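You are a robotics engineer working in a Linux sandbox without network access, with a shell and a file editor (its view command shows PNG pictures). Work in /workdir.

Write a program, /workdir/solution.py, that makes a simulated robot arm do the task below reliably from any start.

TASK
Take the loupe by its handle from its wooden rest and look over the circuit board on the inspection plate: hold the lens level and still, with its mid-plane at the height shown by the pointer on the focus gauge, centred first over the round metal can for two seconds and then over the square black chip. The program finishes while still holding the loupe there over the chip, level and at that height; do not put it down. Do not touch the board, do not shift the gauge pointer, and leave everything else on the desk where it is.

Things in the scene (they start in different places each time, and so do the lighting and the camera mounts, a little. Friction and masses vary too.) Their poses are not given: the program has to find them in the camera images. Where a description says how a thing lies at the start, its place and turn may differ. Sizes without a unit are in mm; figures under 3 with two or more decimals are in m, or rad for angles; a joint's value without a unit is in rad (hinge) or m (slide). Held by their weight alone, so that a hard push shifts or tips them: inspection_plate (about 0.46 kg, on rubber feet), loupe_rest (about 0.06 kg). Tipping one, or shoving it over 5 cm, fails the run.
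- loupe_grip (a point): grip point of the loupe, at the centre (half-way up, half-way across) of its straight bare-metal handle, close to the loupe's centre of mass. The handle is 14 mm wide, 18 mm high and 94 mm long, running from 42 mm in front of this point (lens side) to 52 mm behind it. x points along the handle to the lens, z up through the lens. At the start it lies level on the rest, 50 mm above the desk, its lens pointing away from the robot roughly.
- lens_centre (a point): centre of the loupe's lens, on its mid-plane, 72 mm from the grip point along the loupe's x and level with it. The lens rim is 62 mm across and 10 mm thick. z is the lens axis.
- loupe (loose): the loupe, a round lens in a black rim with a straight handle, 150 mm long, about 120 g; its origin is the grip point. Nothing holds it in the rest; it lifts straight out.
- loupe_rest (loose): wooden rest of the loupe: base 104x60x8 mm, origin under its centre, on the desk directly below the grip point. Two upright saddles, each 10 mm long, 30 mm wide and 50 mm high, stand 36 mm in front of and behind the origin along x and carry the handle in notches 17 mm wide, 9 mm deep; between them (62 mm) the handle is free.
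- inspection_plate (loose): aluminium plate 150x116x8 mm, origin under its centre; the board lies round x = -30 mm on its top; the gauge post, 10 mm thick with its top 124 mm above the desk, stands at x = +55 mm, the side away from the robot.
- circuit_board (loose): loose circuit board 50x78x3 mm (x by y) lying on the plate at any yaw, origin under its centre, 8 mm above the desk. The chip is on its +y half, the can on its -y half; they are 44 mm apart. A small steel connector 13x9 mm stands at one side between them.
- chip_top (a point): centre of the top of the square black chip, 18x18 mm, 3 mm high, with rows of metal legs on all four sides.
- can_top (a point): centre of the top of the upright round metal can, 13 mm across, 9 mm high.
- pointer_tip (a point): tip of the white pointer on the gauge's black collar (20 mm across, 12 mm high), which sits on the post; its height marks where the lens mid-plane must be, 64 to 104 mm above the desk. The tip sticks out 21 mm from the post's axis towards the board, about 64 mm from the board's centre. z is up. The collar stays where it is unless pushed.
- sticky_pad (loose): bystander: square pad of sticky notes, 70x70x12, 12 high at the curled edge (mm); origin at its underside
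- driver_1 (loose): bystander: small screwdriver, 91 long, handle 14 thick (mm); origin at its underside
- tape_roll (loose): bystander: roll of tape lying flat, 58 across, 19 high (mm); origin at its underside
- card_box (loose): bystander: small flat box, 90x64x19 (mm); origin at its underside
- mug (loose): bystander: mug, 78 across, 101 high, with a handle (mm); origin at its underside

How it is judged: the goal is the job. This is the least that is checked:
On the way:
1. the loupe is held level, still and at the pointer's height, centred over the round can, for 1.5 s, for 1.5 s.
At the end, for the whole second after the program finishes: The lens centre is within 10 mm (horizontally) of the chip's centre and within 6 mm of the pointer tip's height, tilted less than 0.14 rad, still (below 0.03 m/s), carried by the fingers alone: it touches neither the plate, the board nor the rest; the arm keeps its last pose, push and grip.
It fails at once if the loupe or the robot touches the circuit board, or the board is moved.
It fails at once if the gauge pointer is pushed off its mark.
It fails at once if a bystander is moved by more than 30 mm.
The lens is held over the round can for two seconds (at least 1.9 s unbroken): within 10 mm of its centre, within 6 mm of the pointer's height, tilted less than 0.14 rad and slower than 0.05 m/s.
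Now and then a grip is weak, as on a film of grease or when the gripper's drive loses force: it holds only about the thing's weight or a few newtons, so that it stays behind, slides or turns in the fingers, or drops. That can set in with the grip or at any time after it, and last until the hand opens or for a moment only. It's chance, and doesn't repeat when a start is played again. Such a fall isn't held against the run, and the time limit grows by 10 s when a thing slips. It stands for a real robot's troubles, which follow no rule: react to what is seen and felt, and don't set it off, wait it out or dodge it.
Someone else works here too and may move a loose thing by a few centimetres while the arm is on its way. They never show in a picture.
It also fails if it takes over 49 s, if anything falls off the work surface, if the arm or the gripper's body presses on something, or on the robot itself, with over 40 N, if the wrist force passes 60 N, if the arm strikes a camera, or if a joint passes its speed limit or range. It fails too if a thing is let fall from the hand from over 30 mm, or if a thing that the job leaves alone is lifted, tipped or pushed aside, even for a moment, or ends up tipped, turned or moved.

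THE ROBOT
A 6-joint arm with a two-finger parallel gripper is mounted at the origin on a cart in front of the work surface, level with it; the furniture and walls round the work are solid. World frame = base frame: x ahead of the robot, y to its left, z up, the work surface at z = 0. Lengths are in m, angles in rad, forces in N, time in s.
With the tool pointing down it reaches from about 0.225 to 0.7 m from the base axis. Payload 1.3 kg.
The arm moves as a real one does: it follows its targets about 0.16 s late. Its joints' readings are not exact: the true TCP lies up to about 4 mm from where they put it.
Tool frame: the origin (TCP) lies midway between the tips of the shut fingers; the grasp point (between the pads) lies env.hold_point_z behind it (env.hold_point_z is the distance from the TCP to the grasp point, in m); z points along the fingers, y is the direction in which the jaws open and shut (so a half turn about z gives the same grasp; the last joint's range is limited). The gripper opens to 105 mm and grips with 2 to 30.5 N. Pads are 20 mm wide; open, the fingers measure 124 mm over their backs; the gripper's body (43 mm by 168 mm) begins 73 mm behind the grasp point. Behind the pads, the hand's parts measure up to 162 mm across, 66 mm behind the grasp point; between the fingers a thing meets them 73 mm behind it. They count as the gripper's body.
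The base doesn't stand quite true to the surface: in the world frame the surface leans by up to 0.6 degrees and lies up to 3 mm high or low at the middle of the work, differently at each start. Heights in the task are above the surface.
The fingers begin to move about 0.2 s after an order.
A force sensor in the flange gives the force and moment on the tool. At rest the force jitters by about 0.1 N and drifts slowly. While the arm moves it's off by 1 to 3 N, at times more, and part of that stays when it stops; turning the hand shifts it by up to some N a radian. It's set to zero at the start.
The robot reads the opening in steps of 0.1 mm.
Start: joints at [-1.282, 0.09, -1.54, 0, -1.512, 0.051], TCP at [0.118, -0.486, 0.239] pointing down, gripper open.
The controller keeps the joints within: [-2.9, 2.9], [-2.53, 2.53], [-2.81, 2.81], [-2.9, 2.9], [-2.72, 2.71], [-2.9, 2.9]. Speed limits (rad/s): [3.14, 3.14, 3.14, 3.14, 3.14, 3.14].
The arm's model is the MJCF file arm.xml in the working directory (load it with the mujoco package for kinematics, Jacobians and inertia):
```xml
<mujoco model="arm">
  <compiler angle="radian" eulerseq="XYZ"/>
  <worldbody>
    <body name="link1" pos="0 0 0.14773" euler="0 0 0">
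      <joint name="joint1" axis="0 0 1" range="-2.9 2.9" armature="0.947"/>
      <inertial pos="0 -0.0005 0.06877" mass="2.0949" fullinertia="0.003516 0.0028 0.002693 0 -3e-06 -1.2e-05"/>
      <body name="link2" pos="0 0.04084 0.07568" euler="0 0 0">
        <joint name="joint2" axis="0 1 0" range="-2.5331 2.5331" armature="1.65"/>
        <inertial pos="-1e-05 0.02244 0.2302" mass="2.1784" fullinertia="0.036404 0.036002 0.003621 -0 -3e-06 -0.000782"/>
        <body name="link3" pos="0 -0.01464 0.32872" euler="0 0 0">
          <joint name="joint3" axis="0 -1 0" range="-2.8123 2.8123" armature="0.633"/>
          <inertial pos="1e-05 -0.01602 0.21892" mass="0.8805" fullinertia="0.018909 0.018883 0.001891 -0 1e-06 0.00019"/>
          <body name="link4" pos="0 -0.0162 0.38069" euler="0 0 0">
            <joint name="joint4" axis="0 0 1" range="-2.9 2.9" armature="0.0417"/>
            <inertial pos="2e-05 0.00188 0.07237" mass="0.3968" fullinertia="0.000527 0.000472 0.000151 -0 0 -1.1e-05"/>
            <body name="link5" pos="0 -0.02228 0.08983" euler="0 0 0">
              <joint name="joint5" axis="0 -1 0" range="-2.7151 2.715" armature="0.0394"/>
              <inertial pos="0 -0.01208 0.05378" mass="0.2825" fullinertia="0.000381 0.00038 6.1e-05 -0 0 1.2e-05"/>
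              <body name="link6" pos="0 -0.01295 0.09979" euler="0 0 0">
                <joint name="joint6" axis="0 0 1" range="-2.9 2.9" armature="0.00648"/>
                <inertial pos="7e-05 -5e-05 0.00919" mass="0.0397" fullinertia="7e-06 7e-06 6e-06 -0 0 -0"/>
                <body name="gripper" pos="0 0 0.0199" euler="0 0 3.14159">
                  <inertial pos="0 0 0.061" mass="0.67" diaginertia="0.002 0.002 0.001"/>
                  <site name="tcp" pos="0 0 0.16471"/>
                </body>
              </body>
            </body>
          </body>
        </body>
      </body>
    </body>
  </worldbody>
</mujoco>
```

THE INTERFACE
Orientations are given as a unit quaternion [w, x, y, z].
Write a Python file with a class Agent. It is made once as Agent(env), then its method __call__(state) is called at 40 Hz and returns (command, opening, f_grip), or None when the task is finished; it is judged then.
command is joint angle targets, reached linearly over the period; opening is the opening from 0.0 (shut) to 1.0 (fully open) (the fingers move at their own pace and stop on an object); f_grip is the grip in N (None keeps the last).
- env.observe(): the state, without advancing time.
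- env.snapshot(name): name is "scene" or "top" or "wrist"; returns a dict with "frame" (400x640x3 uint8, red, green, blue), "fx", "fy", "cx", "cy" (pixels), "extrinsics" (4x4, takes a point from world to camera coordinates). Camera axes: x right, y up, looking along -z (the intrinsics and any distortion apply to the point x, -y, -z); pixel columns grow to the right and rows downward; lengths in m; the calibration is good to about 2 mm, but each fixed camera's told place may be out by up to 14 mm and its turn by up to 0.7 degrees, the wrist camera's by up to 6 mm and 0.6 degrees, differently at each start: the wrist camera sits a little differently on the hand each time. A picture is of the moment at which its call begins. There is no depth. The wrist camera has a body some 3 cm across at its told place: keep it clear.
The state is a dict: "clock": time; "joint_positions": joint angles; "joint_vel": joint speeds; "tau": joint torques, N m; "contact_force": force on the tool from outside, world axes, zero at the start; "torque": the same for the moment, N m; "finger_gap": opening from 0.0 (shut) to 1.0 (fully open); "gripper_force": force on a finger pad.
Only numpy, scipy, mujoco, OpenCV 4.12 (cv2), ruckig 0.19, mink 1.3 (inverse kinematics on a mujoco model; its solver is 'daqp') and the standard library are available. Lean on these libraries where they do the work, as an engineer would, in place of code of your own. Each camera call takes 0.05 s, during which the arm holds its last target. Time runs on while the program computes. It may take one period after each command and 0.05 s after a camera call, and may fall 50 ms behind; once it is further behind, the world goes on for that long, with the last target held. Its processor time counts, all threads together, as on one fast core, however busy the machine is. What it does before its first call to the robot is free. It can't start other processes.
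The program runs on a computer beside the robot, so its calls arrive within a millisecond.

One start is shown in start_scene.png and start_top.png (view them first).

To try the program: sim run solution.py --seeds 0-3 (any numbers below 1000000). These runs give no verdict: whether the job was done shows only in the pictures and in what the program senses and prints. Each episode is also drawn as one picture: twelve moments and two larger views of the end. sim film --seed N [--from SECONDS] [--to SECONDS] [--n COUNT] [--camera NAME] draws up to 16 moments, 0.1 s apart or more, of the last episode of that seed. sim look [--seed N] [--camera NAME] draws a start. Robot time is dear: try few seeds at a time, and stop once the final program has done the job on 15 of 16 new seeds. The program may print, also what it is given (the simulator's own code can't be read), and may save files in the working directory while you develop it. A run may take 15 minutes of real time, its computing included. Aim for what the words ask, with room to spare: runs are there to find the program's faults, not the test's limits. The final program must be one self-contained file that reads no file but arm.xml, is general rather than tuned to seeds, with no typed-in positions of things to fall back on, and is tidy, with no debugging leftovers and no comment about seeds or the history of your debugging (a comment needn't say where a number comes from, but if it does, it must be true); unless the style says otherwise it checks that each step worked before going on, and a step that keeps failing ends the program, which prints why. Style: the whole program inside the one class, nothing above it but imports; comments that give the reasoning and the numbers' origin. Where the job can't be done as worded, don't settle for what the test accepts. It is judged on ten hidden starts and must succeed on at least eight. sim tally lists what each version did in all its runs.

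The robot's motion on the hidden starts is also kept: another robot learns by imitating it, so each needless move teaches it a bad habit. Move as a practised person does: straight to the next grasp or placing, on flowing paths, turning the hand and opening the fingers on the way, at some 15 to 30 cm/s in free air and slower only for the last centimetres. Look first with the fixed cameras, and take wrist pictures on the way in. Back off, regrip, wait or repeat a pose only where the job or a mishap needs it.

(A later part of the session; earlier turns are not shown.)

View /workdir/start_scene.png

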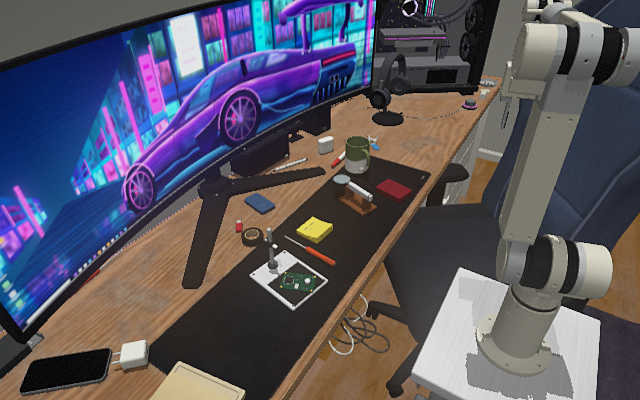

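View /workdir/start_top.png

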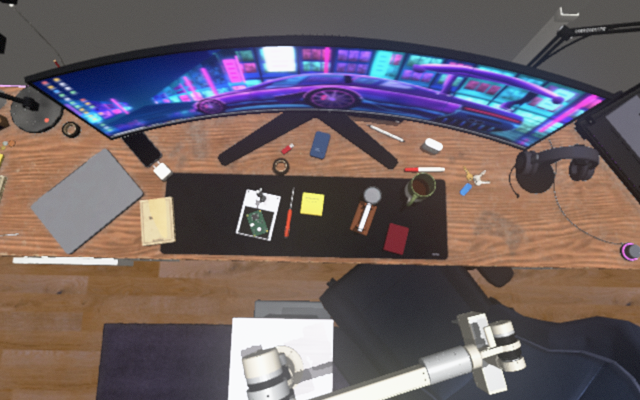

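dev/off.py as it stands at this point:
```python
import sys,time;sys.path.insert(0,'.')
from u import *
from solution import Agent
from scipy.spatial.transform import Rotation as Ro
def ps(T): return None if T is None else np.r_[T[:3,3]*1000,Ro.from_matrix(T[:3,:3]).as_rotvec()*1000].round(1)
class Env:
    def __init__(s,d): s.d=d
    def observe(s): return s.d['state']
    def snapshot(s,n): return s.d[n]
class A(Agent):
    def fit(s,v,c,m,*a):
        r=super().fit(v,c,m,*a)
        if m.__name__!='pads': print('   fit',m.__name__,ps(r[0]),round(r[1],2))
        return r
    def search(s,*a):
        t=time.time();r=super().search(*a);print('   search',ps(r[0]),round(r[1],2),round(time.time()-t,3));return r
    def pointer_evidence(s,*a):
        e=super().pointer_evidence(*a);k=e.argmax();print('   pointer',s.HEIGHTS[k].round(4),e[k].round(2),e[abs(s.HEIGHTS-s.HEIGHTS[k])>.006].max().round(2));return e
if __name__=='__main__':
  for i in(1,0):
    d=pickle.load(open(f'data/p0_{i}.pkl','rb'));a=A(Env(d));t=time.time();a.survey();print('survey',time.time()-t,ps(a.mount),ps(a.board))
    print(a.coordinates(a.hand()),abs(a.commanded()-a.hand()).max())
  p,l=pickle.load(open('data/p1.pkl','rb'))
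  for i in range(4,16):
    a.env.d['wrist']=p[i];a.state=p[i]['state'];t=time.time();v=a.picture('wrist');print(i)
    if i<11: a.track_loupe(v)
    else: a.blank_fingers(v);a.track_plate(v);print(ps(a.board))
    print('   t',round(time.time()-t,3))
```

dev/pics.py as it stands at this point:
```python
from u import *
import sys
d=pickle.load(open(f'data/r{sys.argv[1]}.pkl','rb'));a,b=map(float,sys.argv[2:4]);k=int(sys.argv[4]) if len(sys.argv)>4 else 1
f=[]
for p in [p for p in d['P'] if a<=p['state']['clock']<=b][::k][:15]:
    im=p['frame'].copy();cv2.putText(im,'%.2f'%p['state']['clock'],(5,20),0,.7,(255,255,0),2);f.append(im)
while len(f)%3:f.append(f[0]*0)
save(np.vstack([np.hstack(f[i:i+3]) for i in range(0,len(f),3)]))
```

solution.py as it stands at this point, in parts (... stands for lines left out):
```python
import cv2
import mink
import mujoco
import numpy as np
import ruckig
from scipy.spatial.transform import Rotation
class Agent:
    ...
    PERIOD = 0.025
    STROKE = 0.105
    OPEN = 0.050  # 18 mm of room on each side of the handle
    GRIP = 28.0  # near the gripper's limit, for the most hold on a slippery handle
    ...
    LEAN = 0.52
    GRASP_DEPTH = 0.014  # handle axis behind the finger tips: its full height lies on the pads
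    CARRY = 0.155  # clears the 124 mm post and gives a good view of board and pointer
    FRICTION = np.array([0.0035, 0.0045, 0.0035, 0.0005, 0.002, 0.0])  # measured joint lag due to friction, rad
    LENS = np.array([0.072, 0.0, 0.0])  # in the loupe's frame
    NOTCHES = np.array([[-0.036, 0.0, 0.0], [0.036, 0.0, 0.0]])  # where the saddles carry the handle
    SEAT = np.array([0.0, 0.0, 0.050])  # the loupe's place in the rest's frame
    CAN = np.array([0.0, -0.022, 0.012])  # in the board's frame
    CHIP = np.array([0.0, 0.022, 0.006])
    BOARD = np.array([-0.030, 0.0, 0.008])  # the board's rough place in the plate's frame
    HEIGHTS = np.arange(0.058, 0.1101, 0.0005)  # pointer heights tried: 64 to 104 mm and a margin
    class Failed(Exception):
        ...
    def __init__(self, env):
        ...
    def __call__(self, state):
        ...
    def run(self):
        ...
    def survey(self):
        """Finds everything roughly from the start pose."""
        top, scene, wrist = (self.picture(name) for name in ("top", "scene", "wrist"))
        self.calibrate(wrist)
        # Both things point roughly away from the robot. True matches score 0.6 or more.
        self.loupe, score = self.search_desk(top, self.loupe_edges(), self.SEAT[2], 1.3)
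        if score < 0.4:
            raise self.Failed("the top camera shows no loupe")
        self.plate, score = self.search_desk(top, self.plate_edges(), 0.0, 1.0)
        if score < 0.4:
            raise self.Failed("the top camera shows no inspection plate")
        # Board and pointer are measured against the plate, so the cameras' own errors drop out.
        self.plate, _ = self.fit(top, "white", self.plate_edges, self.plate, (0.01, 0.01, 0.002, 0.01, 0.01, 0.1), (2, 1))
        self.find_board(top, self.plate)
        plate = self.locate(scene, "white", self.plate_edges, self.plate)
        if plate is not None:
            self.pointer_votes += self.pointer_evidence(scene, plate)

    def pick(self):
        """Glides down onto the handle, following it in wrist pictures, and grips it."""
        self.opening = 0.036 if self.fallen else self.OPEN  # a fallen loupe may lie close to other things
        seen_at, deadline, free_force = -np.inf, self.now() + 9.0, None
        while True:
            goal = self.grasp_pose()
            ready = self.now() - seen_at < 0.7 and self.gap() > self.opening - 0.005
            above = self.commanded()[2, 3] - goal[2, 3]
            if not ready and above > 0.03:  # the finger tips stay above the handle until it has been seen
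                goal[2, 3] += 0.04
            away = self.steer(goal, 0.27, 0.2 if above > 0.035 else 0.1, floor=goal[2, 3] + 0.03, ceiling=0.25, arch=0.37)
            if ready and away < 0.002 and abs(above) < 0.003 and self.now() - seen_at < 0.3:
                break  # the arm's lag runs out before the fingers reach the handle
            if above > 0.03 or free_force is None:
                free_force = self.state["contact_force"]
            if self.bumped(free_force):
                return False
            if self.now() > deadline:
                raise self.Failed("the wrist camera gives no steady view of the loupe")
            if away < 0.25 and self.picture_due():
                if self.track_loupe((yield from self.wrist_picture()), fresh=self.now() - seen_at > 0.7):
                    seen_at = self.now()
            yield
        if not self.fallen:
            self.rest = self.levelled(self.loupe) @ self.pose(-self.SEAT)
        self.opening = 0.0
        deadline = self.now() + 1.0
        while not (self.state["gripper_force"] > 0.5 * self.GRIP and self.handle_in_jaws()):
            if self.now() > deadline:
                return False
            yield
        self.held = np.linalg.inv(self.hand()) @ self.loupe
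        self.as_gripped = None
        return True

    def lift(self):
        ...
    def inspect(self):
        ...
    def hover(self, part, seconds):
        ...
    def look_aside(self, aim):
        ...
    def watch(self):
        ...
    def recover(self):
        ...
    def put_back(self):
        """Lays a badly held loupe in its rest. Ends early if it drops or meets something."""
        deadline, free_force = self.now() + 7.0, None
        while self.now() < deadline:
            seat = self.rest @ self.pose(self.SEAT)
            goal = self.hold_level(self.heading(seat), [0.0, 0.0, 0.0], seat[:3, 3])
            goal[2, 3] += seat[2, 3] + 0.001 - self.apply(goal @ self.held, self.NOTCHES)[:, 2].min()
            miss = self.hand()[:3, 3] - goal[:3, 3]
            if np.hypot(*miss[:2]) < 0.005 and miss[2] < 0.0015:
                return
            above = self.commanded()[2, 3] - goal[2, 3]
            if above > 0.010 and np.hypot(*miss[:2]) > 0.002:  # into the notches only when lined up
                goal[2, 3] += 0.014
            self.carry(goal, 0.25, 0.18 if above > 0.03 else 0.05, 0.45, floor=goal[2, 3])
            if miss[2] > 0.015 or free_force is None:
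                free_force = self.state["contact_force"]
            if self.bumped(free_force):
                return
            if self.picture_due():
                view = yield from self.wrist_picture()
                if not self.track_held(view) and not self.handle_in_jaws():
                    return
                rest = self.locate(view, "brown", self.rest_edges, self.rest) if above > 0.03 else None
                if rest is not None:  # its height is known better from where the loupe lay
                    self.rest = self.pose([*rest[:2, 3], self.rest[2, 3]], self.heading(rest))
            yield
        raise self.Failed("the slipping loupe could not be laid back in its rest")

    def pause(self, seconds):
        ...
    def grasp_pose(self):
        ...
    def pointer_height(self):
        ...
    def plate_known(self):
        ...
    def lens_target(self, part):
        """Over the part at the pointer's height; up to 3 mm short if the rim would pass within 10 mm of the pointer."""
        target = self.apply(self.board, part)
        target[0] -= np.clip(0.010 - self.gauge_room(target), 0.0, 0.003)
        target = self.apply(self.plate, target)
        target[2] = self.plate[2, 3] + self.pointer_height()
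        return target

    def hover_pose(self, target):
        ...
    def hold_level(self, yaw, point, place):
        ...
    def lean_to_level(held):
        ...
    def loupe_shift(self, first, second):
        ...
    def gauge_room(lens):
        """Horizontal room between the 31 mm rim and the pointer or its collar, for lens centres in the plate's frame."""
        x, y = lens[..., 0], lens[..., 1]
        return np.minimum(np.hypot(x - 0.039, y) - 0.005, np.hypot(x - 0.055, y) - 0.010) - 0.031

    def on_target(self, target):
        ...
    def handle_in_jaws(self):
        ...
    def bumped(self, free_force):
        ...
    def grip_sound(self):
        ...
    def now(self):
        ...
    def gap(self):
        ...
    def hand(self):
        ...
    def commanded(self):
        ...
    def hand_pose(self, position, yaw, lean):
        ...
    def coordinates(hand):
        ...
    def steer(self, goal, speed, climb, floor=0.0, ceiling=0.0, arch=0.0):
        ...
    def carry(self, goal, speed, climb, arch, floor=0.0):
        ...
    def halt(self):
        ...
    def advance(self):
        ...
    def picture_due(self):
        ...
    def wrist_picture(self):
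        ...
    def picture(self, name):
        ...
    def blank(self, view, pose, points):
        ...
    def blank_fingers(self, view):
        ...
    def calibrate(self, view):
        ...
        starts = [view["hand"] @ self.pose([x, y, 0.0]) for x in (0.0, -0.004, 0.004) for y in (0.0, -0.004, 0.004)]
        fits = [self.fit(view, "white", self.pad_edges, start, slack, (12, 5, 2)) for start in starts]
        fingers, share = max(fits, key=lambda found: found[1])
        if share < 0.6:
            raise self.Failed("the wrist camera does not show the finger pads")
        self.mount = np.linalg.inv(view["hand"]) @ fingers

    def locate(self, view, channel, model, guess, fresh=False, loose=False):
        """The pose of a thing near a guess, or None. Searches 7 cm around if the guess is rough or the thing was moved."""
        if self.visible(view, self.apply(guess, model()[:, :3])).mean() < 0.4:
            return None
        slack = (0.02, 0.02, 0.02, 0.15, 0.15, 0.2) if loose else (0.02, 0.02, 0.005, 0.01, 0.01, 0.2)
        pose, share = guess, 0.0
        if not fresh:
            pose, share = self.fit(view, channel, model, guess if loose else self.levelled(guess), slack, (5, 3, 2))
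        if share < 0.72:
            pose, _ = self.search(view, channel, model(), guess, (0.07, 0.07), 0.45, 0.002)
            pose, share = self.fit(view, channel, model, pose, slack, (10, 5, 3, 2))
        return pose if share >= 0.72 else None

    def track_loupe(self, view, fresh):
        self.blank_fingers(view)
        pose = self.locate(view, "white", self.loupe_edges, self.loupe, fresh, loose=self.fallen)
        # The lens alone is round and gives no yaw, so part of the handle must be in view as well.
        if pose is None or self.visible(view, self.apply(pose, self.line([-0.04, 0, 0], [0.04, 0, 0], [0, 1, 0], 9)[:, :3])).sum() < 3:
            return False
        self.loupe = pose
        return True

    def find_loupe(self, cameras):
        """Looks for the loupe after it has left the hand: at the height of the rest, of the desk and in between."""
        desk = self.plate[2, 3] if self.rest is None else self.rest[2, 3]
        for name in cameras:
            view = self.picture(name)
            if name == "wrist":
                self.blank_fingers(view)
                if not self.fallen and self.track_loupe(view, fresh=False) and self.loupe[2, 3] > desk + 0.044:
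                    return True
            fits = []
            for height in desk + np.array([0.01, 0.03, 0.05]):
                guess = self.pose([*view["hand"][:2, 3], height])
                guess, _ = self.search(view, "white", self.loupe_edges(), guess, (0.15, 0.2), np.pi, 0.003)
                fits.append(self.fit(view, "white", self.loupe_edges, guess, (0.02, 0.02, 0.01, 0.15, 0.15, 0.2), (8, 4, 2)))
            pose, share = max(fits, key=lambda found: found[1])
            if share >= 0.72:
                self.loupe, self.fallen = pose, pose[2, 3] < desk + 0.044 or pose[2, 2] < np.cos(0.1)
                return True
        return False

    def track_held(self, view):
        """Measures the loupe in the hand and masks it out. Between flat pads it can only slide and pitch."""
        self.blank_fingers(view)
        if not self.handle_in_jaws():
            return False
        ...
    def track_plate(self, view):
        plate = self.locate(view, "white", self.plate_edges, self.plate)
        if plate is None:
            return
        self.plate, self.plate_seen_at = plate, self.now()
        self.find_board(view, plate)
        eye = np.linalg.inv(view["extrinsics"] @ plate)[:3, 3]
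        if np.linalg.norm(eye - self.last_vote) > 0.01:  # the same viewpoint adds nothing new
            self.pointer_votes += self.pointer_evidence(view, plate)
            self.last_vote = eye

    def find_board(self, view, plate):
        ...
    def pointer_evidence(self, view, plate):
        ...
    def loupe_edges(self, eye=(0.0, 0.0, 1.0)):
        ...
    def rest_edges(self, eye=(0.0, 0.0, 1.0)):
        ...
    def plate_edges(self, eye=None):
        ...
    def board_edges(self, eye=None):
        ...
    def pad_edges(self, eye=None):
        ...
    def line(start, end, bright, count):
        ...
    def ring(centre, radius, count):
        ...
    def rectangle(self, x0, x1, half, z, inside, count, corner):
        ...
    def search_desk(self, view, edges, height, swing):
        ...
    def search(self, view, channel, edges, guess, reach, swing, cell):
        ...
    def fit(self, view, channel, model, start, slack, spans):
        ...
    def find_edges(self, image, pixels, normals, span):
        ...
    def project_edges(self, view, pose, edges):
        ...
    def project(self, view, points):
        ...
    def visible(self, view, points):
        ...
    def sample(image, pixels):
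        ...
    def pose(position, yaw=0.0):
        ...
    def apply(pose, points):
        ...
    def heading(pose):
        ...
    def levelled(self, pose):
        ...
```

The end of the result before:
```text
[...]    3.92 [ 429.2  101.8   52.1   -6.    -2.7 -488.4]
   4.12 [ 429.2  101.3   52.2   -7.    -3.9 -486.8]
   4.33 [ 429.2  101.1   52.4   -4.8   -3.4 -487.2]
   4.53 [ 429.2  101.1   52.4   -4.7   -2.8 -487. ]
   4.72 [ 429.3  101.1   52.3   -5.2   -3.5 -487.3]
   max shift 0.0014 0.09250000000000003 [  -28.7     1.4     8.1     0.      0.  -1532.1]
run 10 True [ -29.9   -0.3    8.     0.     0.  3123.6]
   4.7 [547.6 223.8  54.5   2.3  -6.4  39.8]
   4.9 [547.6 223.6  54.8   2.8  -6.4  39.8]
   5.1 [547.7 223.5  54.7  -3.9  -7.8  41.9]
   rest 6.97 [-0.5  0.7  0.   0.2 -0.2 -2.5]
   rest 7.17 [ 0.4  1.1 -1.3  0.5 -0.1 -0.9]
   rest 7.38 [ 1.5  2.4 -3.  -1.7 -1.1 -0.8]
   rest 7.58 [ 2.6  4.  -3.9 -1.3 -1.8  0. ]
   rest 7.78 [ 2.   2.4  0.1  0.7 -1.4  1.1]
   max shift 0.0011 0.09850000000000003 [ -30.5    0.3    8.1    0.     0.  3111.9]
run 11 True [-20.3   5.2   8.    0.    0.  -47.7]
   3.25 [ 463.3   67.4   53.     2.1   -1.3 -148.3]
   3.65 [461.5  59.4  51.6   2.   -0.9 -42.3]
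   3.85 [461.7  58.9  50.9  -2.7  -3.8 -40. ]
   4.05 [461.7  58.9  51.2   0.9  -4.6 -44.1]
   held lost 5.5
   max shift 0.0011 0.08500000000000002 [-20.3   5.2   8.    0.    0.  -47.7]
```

```bash
cd /workdir; mkdir -p looks; for s in $(seq 100 139); do f=$(sim look --seed $s --camera top | awk '{print $2}'); mv $f looks/top_$s.png; done; cat > dev/looks.py <<'E'
from off import *
d=pickle.load(open('data/p0_0.pkl','rb'));a=Agent(Env(d));tiles=[]
for s in range(100,140):
    d['top']['frame']=np.ascontiguousarray(cv2.imread(f'looks/top_{s}.png')[...,::-1]);top=a.picture('top')
    L,sl=a.search_desk(top,a.loupe_edges(),.05,1.3);P,sp=a.search_desk(top,a.plate_edges(),0,1.)
    P,sh=a.fit(top,'white',a.plate_edges,P,(.01,.01,.002,.01,.01,.1),(2,1));a.board=a.pose(a.BOARD);a.board_found=False;a.find_board(top,P)
    print(s,ps(L)[[0,1,5]],round(sl,2),ps(P)[[0,1,5]],round(sp,2),a.board_found,ps(a.board)[[0,1,5]],'room',[round(1000*a.gauge_room(a.apply(a.board,p))) for p in(a.CAN,a.CHIP)],'sep',round(1000*np.hypot(*(L-P)[:2,3])))
    im=top['frame'].copy()
    for T,p,c in((L,a.LENS,(255,0,0)),(L,[0,0,0],(255,0,0)),(P@a.board,a.CAN,(255,0,0)),(P@a.board,a.CHIP,(0,255,255))): cv2.circle(im,tuple(a.project(top,a.apply(T,p)).round().astype(int).tolist()),1,c,-1)
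    tiles.append(im[150:270,150:470])
save(cv2.resize(np.vstack([np.hstack(tiles[i:i+4]) for i in range(0,40,4)]),None,fx=1.5,fy=1.5),'dev/m2.png')
E
python dev/looks.py; python dev/pics.py 10 3.6 4.8
```

View /workdir/dev/m2.png

View /workdir/dev/m.png

```text
100 [ 504.  -138.   406.3] 0.72 [522.5 179.6 158.3] 0.7 True [  -28.3    -4.5 -2707.9] room [42, 27] sep 318
101 [426. 243.   0.] 0.75 [ 580.3 -178.1  -22.5] 0.61 True [ -31.6    5.2 -683.3] room [49, 25] sep 448
102 [ 453.  -261.  -568.8] 0.72 [572.6 179.4  70.7] 0.69 True [ -29.2    4.4 2651. ] room [27, 44] sep 456
103 [567. 174. 325.] 0.77 [454.5 -76.3  91.8] 0.69 True [  -25.2    -2.4 -1555.5] room [50, 6] sep 274
104 [ 594. -171. -325.] 0.74 [561.9 217.5 -47.9] 0.68 True [ -26.6   -3.2 -857.2] room [48, 14] sep 390
105 [ 540. -213. -325.] 0.73 [499.3 257.6  51.6] 0.72 True [ -31.1   -2.  -277.5] room [44, 31] sep 472
106 [576.  189.  -81.3] 0.74 [ 574.9 -201.  -181.9] 0.67 True [ -31.    -2.8 1344.4] room [13, 56] sep 390
107 [ 504.  -189.    81.3] 0.74 [570.3 150.2 221.7] 0.66 True [  -30.6     2.6 -1403.6] room [55, 12] sep 346
108 [ 585.  -177.  -162.5] 0.76 [558.  146.8 207.6] 0.68 True [ -31.5    5.9 -991.9] room [53, 19] sep 325
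109 [ 477.   198.  -243.7] 0.74 [ 544.7 -146.1   -0.9] 0.78 True [ -32.2    2.3 2899. ] room [34, 43] sep 351
110 [465.  240.  406.3] 0.73 [ 566.9 -170.1   90.8] 0.69 True [ -27.8   -0.5 -391.1] room [42, 26] sep 423
111 [ 504.  -141.   -81.3] 0.73 [561.4 148.9 303.2] 0.74 True [  -29.1    -1.2 -1232.7] room [53, 12] sep 296
112 [ 534.  -108.  -487.5] 0.76 [ 517.6  231.5 -196.8] 0.71 True [ -15.4   -7.1 3026.5] room [18, 28] sep 340
113 [ 501.  -285.  -162.5] 0.74 [ 584.2  254.9 -228. ] 0.68 True [ -31.8   -3.6 2028.9] room [15, 55] sep 546
114 [549. 123.   0.] 0.72 [ 574.8 -215.8   -5.1] 0.75 True [ -31.8   -2.6 2051.4] room [16, 55] sep 340
115 [519.  255.  812.5] 0.72 [ 563.9 -173.2  -57.3] 0.68 True [-32.   -1.1 776.3] room [22, 52] sep 431
116 [ 531.  -186.   243.7] 0.76 [560.4 238.8   2.4] 0.75 True [ -25.8   -5.9 2799.2] room [23, 41] sep 426
117 [ 582.  -222.  -162.5] 0.78 [574.4 165.9 -87.8] 0.71 True [ -26.1    5.  1033.2] room [11, 50] sep 388
118 [ 531.   186.  -243.7] 0.76 [ 575.8 -123.1  240.1] 0.68 True [-29.4   0.   26.3] room [35, 36] sep 312
119 [ 585.  -132.  -243.7] 0.75 [ 552.2  172.3 -226.5] 0.67 True [  -27.2     0.7 -2333.7] room [48, 16] sep 306
120 [ 591.  -201.   162.5] 0.74 [574.5 230.8 -68.2] 0.73 True [-31.9   0.9  79.5] room [36, 40] sep 432
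121 [462.  -78.  406.3] 0.74 [516.2 245.6  66.7] 0.66 True [ -29.1    3.4 1361.7] room [11, 54] sep 328
122 [ 600. -177.    0.] 0.75 [508.6 307.3 214.8] 0.68 True [ -32.     0.7 1998.3] room [16, 55] sep 493
123 [ 585.   177.  -243.7] 0.76 [ 584.3 -214.8 -154.2] 0.71 True [ -31.5    1.8 2693.7] room [29, 46] sep 392
124 [462.  165.  243.7] 0.76 [ 548.1 -163.8  -52.8] 0.69 True [ -30.6    2.3 1031.1] room [16, 54] sep 340
125 [ 597. -192. -325.] 0.74 [516.7 118.3 201.7] 0.66 True [  -26.6    -2.5 -1440.9] room [52, 8] sep 320
126 [ 465.  -114.   162.5] 0.76 [518.7 210.7 280.8] 0.72 True [  -30.4    -4.4 -2390.2] room [49, 22] sep 329
127 [ 561.  -192.   162.5] 0.74 [564.9 202.9 188.8] 0.7 True [-30.5   3.8 514.9] room [25, 48] sep 395
128 [450.  249.  243.7] 0.74 [ 590.  -170.5  226.9] 0.74 True [ -27.8   -4.9 2984.7] room [30, 39] sep 442
129 [546.  240.  406.3] 0.76 [ 547.2 -198.3  -32.8] 0.7 True [ -28.4    5.  1828.3] room [11, 53] sep 438
130 [ 570.   159.  -487.5] 0.73 [ 579.4 -196.7   21.9] 0.69 True [ -31.7    5.6 -117.5] room [39, 37] sep 356
131 [ 504.  -153.  -731.3] 0.74 [549.2 260.4  20.8] 0.63 True [  -14.6     5.1 -3075.8] room [25, 19] sep 416
132 [603. 228. 325.] 0.74 [ 473.8 -118.1  233.1] 0.72 True [ -25.2    1.3 1631.1] room [6, 50] sep 369
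133 [ 579.  -174.    81.3] 0.75 [554.6 174.5 238.7] 0.65 True [ -28.    -3.5 1749.5] room [9, 53] sep 349
134 [459.  105.  243.7] 0.79 [ 571.8 -192.    96.6] 0.73 True [  -30.1     3.2 -1416.2] room [55, 12] sep 318
135 [ 495.  -288.   406.3] 0.75 [509.6 236.7 -16. ] 0.69 True [ -25.1   -4.2 2981.2] room [27, 36] sep 525
136 [ 597.   210.  -162.5] 0.75 [ 509.5  -74.8 -297.5] 0.66 True [ -30.6    0.5 -156.7] room [40, 34] sep 298
137 [ 594.  -204.   162.5] 0.73 [566.  199.3 -76.3] 0.74 True [ -29.2   -4.1 1084.1] room [15, 52] sep 404
138 [ 513. -135.  325.] 0.71 [ 454.5  171.2 -158.1] 0.74 True [ -31.3   -1.5 -856.9] room [52, 19] sep 312
139 [ 480.  -234.  -406.3] 0.75 [ 571.6  154.  -191.8] 0.7 True [ -28.4   -1.3 3094.5] room [34, 36] sep 399
```

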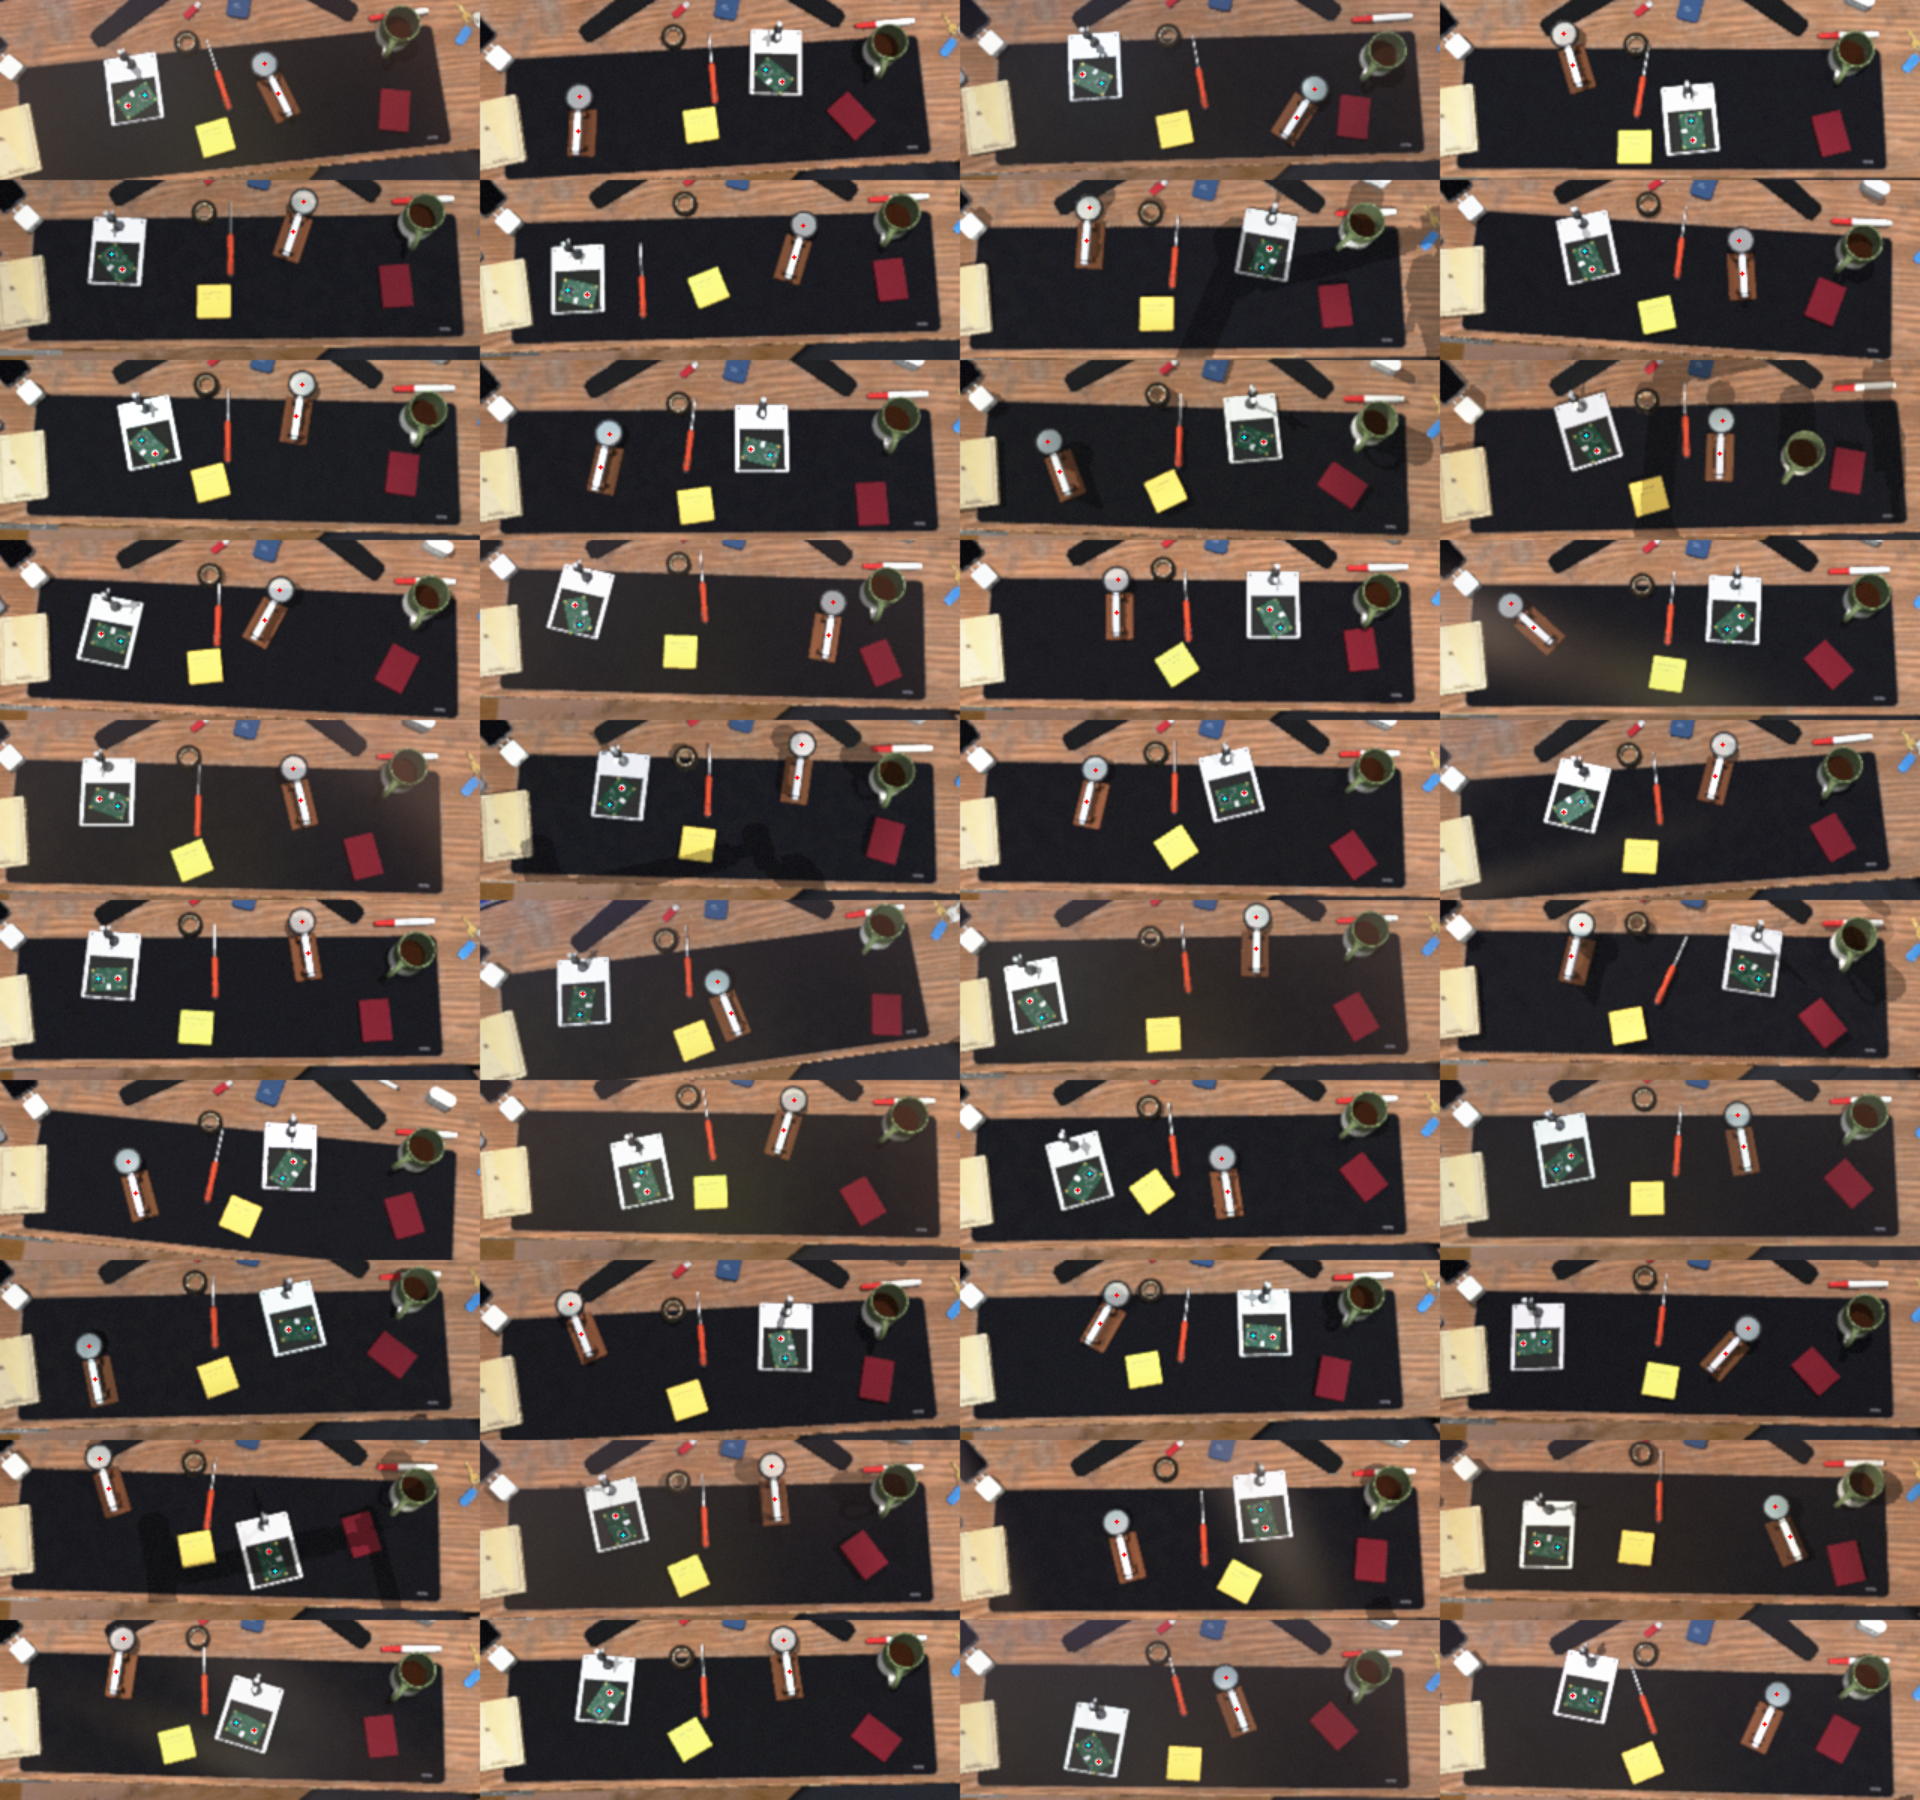

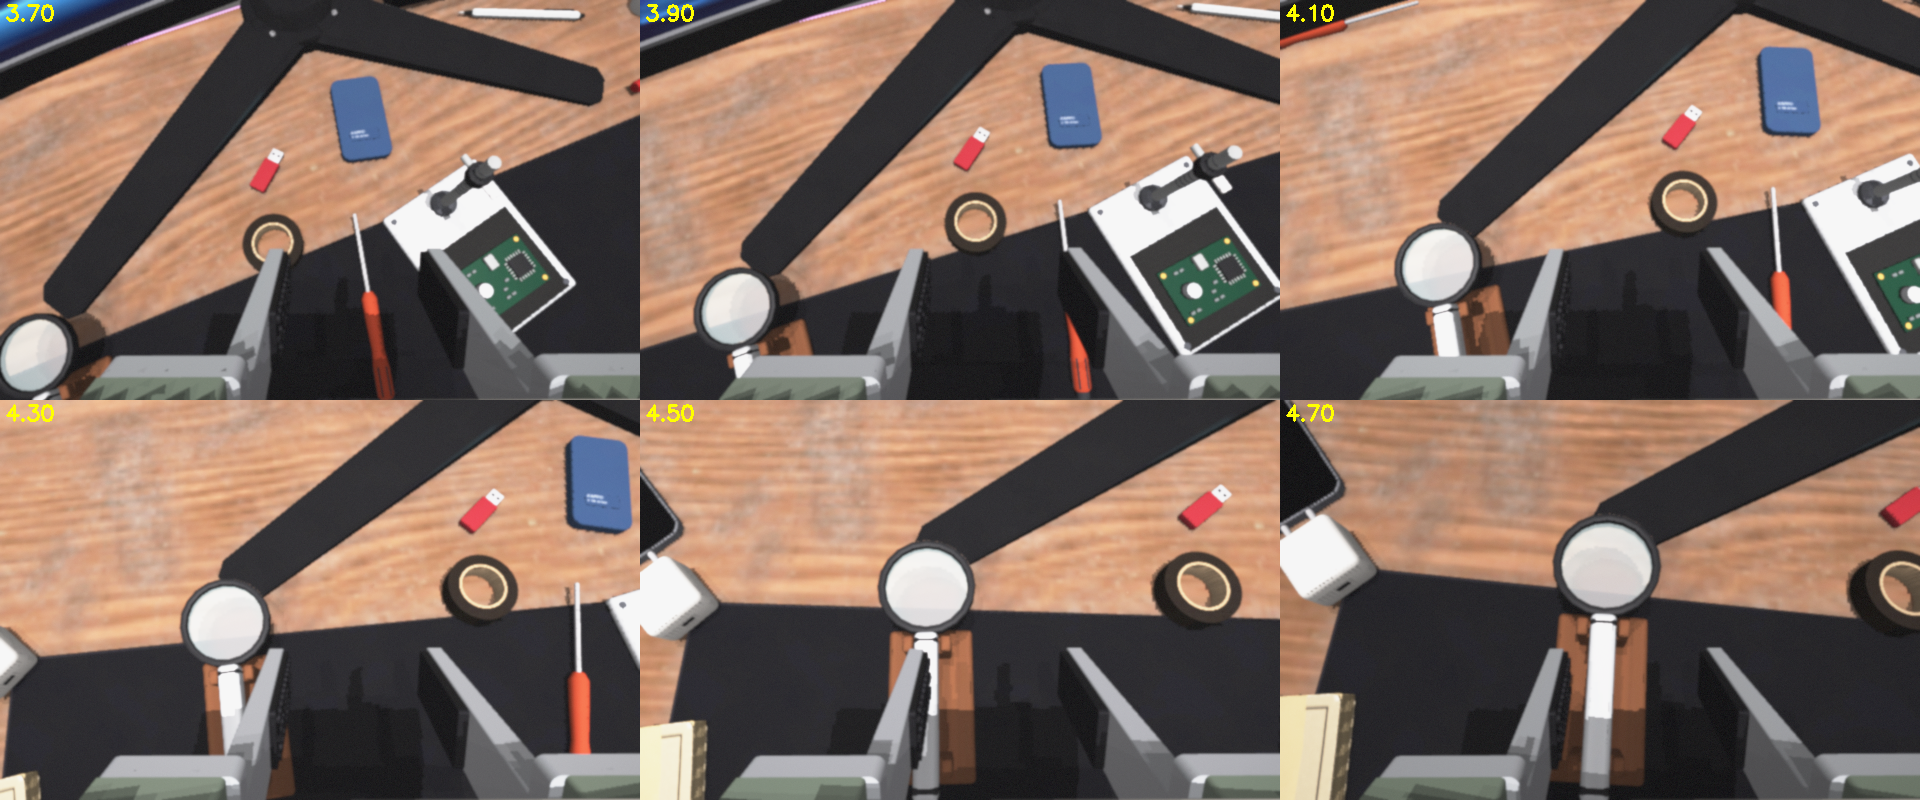

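```bash
cd /workdir; cat > dev/ed.py <<'E'
s=open('solution.py').read()
def rep(a,b):
    global s
    assert s.count(a)==1,a
    s=s.replace(a,b)
def body(name,new):
    global s
    i=s.index('    def '+name+'(');j=min(x for x in (s.find('\n    def ',i+5),s.find('\n    # ---',i),s.find('\n    @static',i)) if x>0)
    s=s[:i]+new.strip('\n')+'\n'+s[j:]
def done(): open('solution.py','w').write(s)
E
cat > dev/e1.py <<'E'
from ed import *
body('track_loupe','''
    def track_loupe(self, view, fresh):
        """Updates the lying loupe's pose. True if lens and handle were both seen."""
        self.blank_fingers(view)
        pose = self.locate(view, "white", self.loupe_edges, self.loupe, fresh, loose=self.fallen)
        if pose is None:
            return False
        handle = self.apply(pose, np.linspace([-0.04, 0.0, 0.0], [0.04, 0.0, 0.0], 9))
        if self.visible(view, handle).sum() < 3:  # behind a finger: the round lens gives a place but no yaw
            self.loupe = self.pose(self.apply(pose, self.LENS) - self.apply(self.loupe, self.LENS)) @ self.loupe
            return False
        self.loupe = pose
        return True

    def track_rest(self, view):
        """Follows the empty rest. Its height stays as it was when the loupe lay in it."""
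        edges, slack = self.rest_edges(), (0.003, 0.003, 0.0005, 0.005, 0.005, 0.03)
        if self.visible(view, self.apply(self.rest, edges[:, :3])).mean() < 0.4:
            return
        pose, share = self.fit(view, "brown", self.rest_edges, self.rest, slack, (4, 2))
        # Only views from nearly straight above are exact enough for the notches.
        usable = share > 0.6 and np.hypot(*(view["hand"] - self.rest)[:2, 3]) < 0.04
        if share < 0.3:  # it has been moved; the desk is brown too, so only a very good match counts
            pose, _ = self.search(view, "brown", edges, self.rest, (0.06, 0.06), 0.45, 0.002)
            pose, share = self.fit(view, "brown", self.rest_edges, pose, slack, (4, 2))
            usable = share > 0.85
        if usable:
            self.rest = self.pose([*pose[:2, 3], self.rest[2, 3]], self.heading(pose))
''')
rep('''                rest = self.locate(view, "brown", self.rest_edges, self.rest) if above > 0.03 else None
                if rest is not None:  # its height is known better from where the loupe lay
                    self.rest = self.pose([*rest[:2, 3], self.rest[2, 3]], self.heading(rest))
''','''                if above > 0.025:
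                    self.track_rest(view)
''')
rep('self.locate(scene, "white", self.plate_edges, self.plate)','self.locate(scene, self.plate_edges, self.plate, fresh=True)')
rep('self.locate(view, "white", self.plate_edges, self.plate)','self.locate(view, self.plate_edges, self.plate)')
rep('self.locate(view, "white", self.loupe_edges,','self.locate(view, self.loupe_edges,')
rep('def locate(self, view, channel, model,','def locate(self, view, model,')
rep('self.fit(view, channel, model, guess if','self.fit(view, "white", model, guess if')
rep('self.search(view, channel, model(), guess','self.search(view, "white", model(), guess')
rep('self.fit(view, channel, model, pose, slack','self.fit(view, "white", model, pose, slack')
rep('''"""Over the part at the pointer's height; up to 3 mm short if the rim would pass within 10 mm of the pointer."""''','''"""Over the part at the pointer's height; up to 4 mm short if the rim would come within 9 mm of the pointer."""''')
rep("np.clip(0.010 - self.gauge_room(target), 0.0, 0.003)","np.clip(0.009 - self.gauge_room(target), 0.0, 0.004)")
rep("        return np.minimum(np.hypot(x - 0.039, y) - 0.005, np.hypot(x - 0.055, y) - 0.010) - 0.031","        pointer = np.hypot(x - np.clip(x, 0.034, 0.055), y - np.clip(y, -0.004, 0.004))\n        return np.minimum(pointer, np.hypot(x - 0.055, y) - 0.010) - 0.031")
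rep("desk = self.plate[2, 3] if self.rest is None else self.rest[2, 3]","desk = self.rest[2, 3]")
rep("        # Board and pointer are measured","        self.rest = self.loupe @ self.pose(-self.SEAT)\n        # Board and pointer are measured")
done()
E
python dev/e1.py; cat > dev/kin.py <<'E'
from off import *
d=pickle.load(open('data/p0_0.pkl','rb'))
for x,y,yaw in[(.62,.24,.32),(.62,.22,-.3),(.58,.16,-.55),(.62,-.21,.3),(.5,-.29,.45),(.42,.1,-.5),(.42,.07,.5),(.52,.26,.85),(.62,-.2,-.8),(.62,.25,-.5)]:
    a=Agent(Env(d));a.loupe=a.pose([x,y,.05],yaw);Q=[];err=0
    for g,n in((a.grasp_pose(),220),(a.hand_pose([.36,-.07*np.sign(y),.064],-.19*np.sign(y),.52),160)):
        for i in range(n):
            a.steer(g,.27,.2,g[2,3]+.03,.25 if n==220 else .155,.37);Q.append(a.advance());err=max(err,np.linalg.norm(a.task.compute_error(a.arm)[:3]))
    Q=np.array(Q);print(x,y,yaw,Q[219].round(2),Q[-1].round(2),abs(np.diff(Q,axis=0)).max(0).round(3)*40,round(err,4))
E
python dev/kin.py
```

```text
0.62 0.24 0.32 [ 0.43  0.4  -1.72 -0.11 -0.51  0.19] [-0.09 -0.66 -2.64 -0.09 -0.65  0.16] [0.56 0.84 0.6  0.28 0.6  0.52] 0.0
0.62 0.22 -0.3 [ 0.52  0.46 -1.67 -0.58 -0.73  1.2 ] [-0.09 -0.66 -2.64 -0.09 -0.65  0.16] [0.76 0.84 0.76 0.72 0.6  1.4 ] 0.0
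0.58 0.16 -0.55 [ 0.49  0.36 -1.8  -0.64 -0.81  1.46] [-0.09 -0.66 -2.64 -0.09 -0.65  0.16] [0.8  0.84 0.8  0.72 0.56 1.44] 0.0
0.62 -0.21 0.3 [-0.43  0.45 -1.61  0.51 -0.75 -1.05] [ 0.3  -0.66 -2.64 -0.09 -0.65  0.17] [0.6  0.84 0.8  0.8  0.56 1.52] 0.0
0.5 -0.29 0.45 [-0.71  0.35 -1.73  0.6  -0.93 -1.49] [ 0.3  -0.66 -2.64 -0.09 -0.65  0.17] [0.96 0.84 0.64 0.8  0.6  1.6 ] 0.0
0.42 0.1 -0.5 [ 0.55 -0.14 -2.35 -0.67 -0.77  1.5 ] [-0.09 -0.66 -2.64 -0.09 -0.65  0.16] [0.92 0.6  0.48 0.72 0.56 1.44] 0.0
0.42 0.07 0.5 [ 0.09 -0.29 -2.41  0.37 -0.58 -0.67] [-0.09 -0.66 -2.64 -0.09 -0.65  0.16] [0.6  0.56 0.48 0.8  0.56 1.6 ] 0.0
0.52 0.26 0.85 [ 0.4   0.21 -1.92  0.41 -0.58 -0.74] [-0.09 -0.66 -2.64 -0.09 -0.65  0.16] [0.56 0.84 0.56 0.8  0.6  1.52] 0.0
0.62 -0.2 -0.8 [-0.16  0.41 -1.73 -0.53 -0.64  1.01] [ 0.3  -0.66 -2.64 -0.09 -0.65  0.17] [0.72 0.84 0.68 0.72 0.6  1.4 ] 0.0
0.62 0.25 -0.5 [ 0.59  0.56 -1.53 -0.6  -0.89  1.44] [-0.09 -0.66 -2.64 -0.09 -0.65  0.16] [0.8  0.84 0.88 0.72 0.6  1.44] 0.0
```

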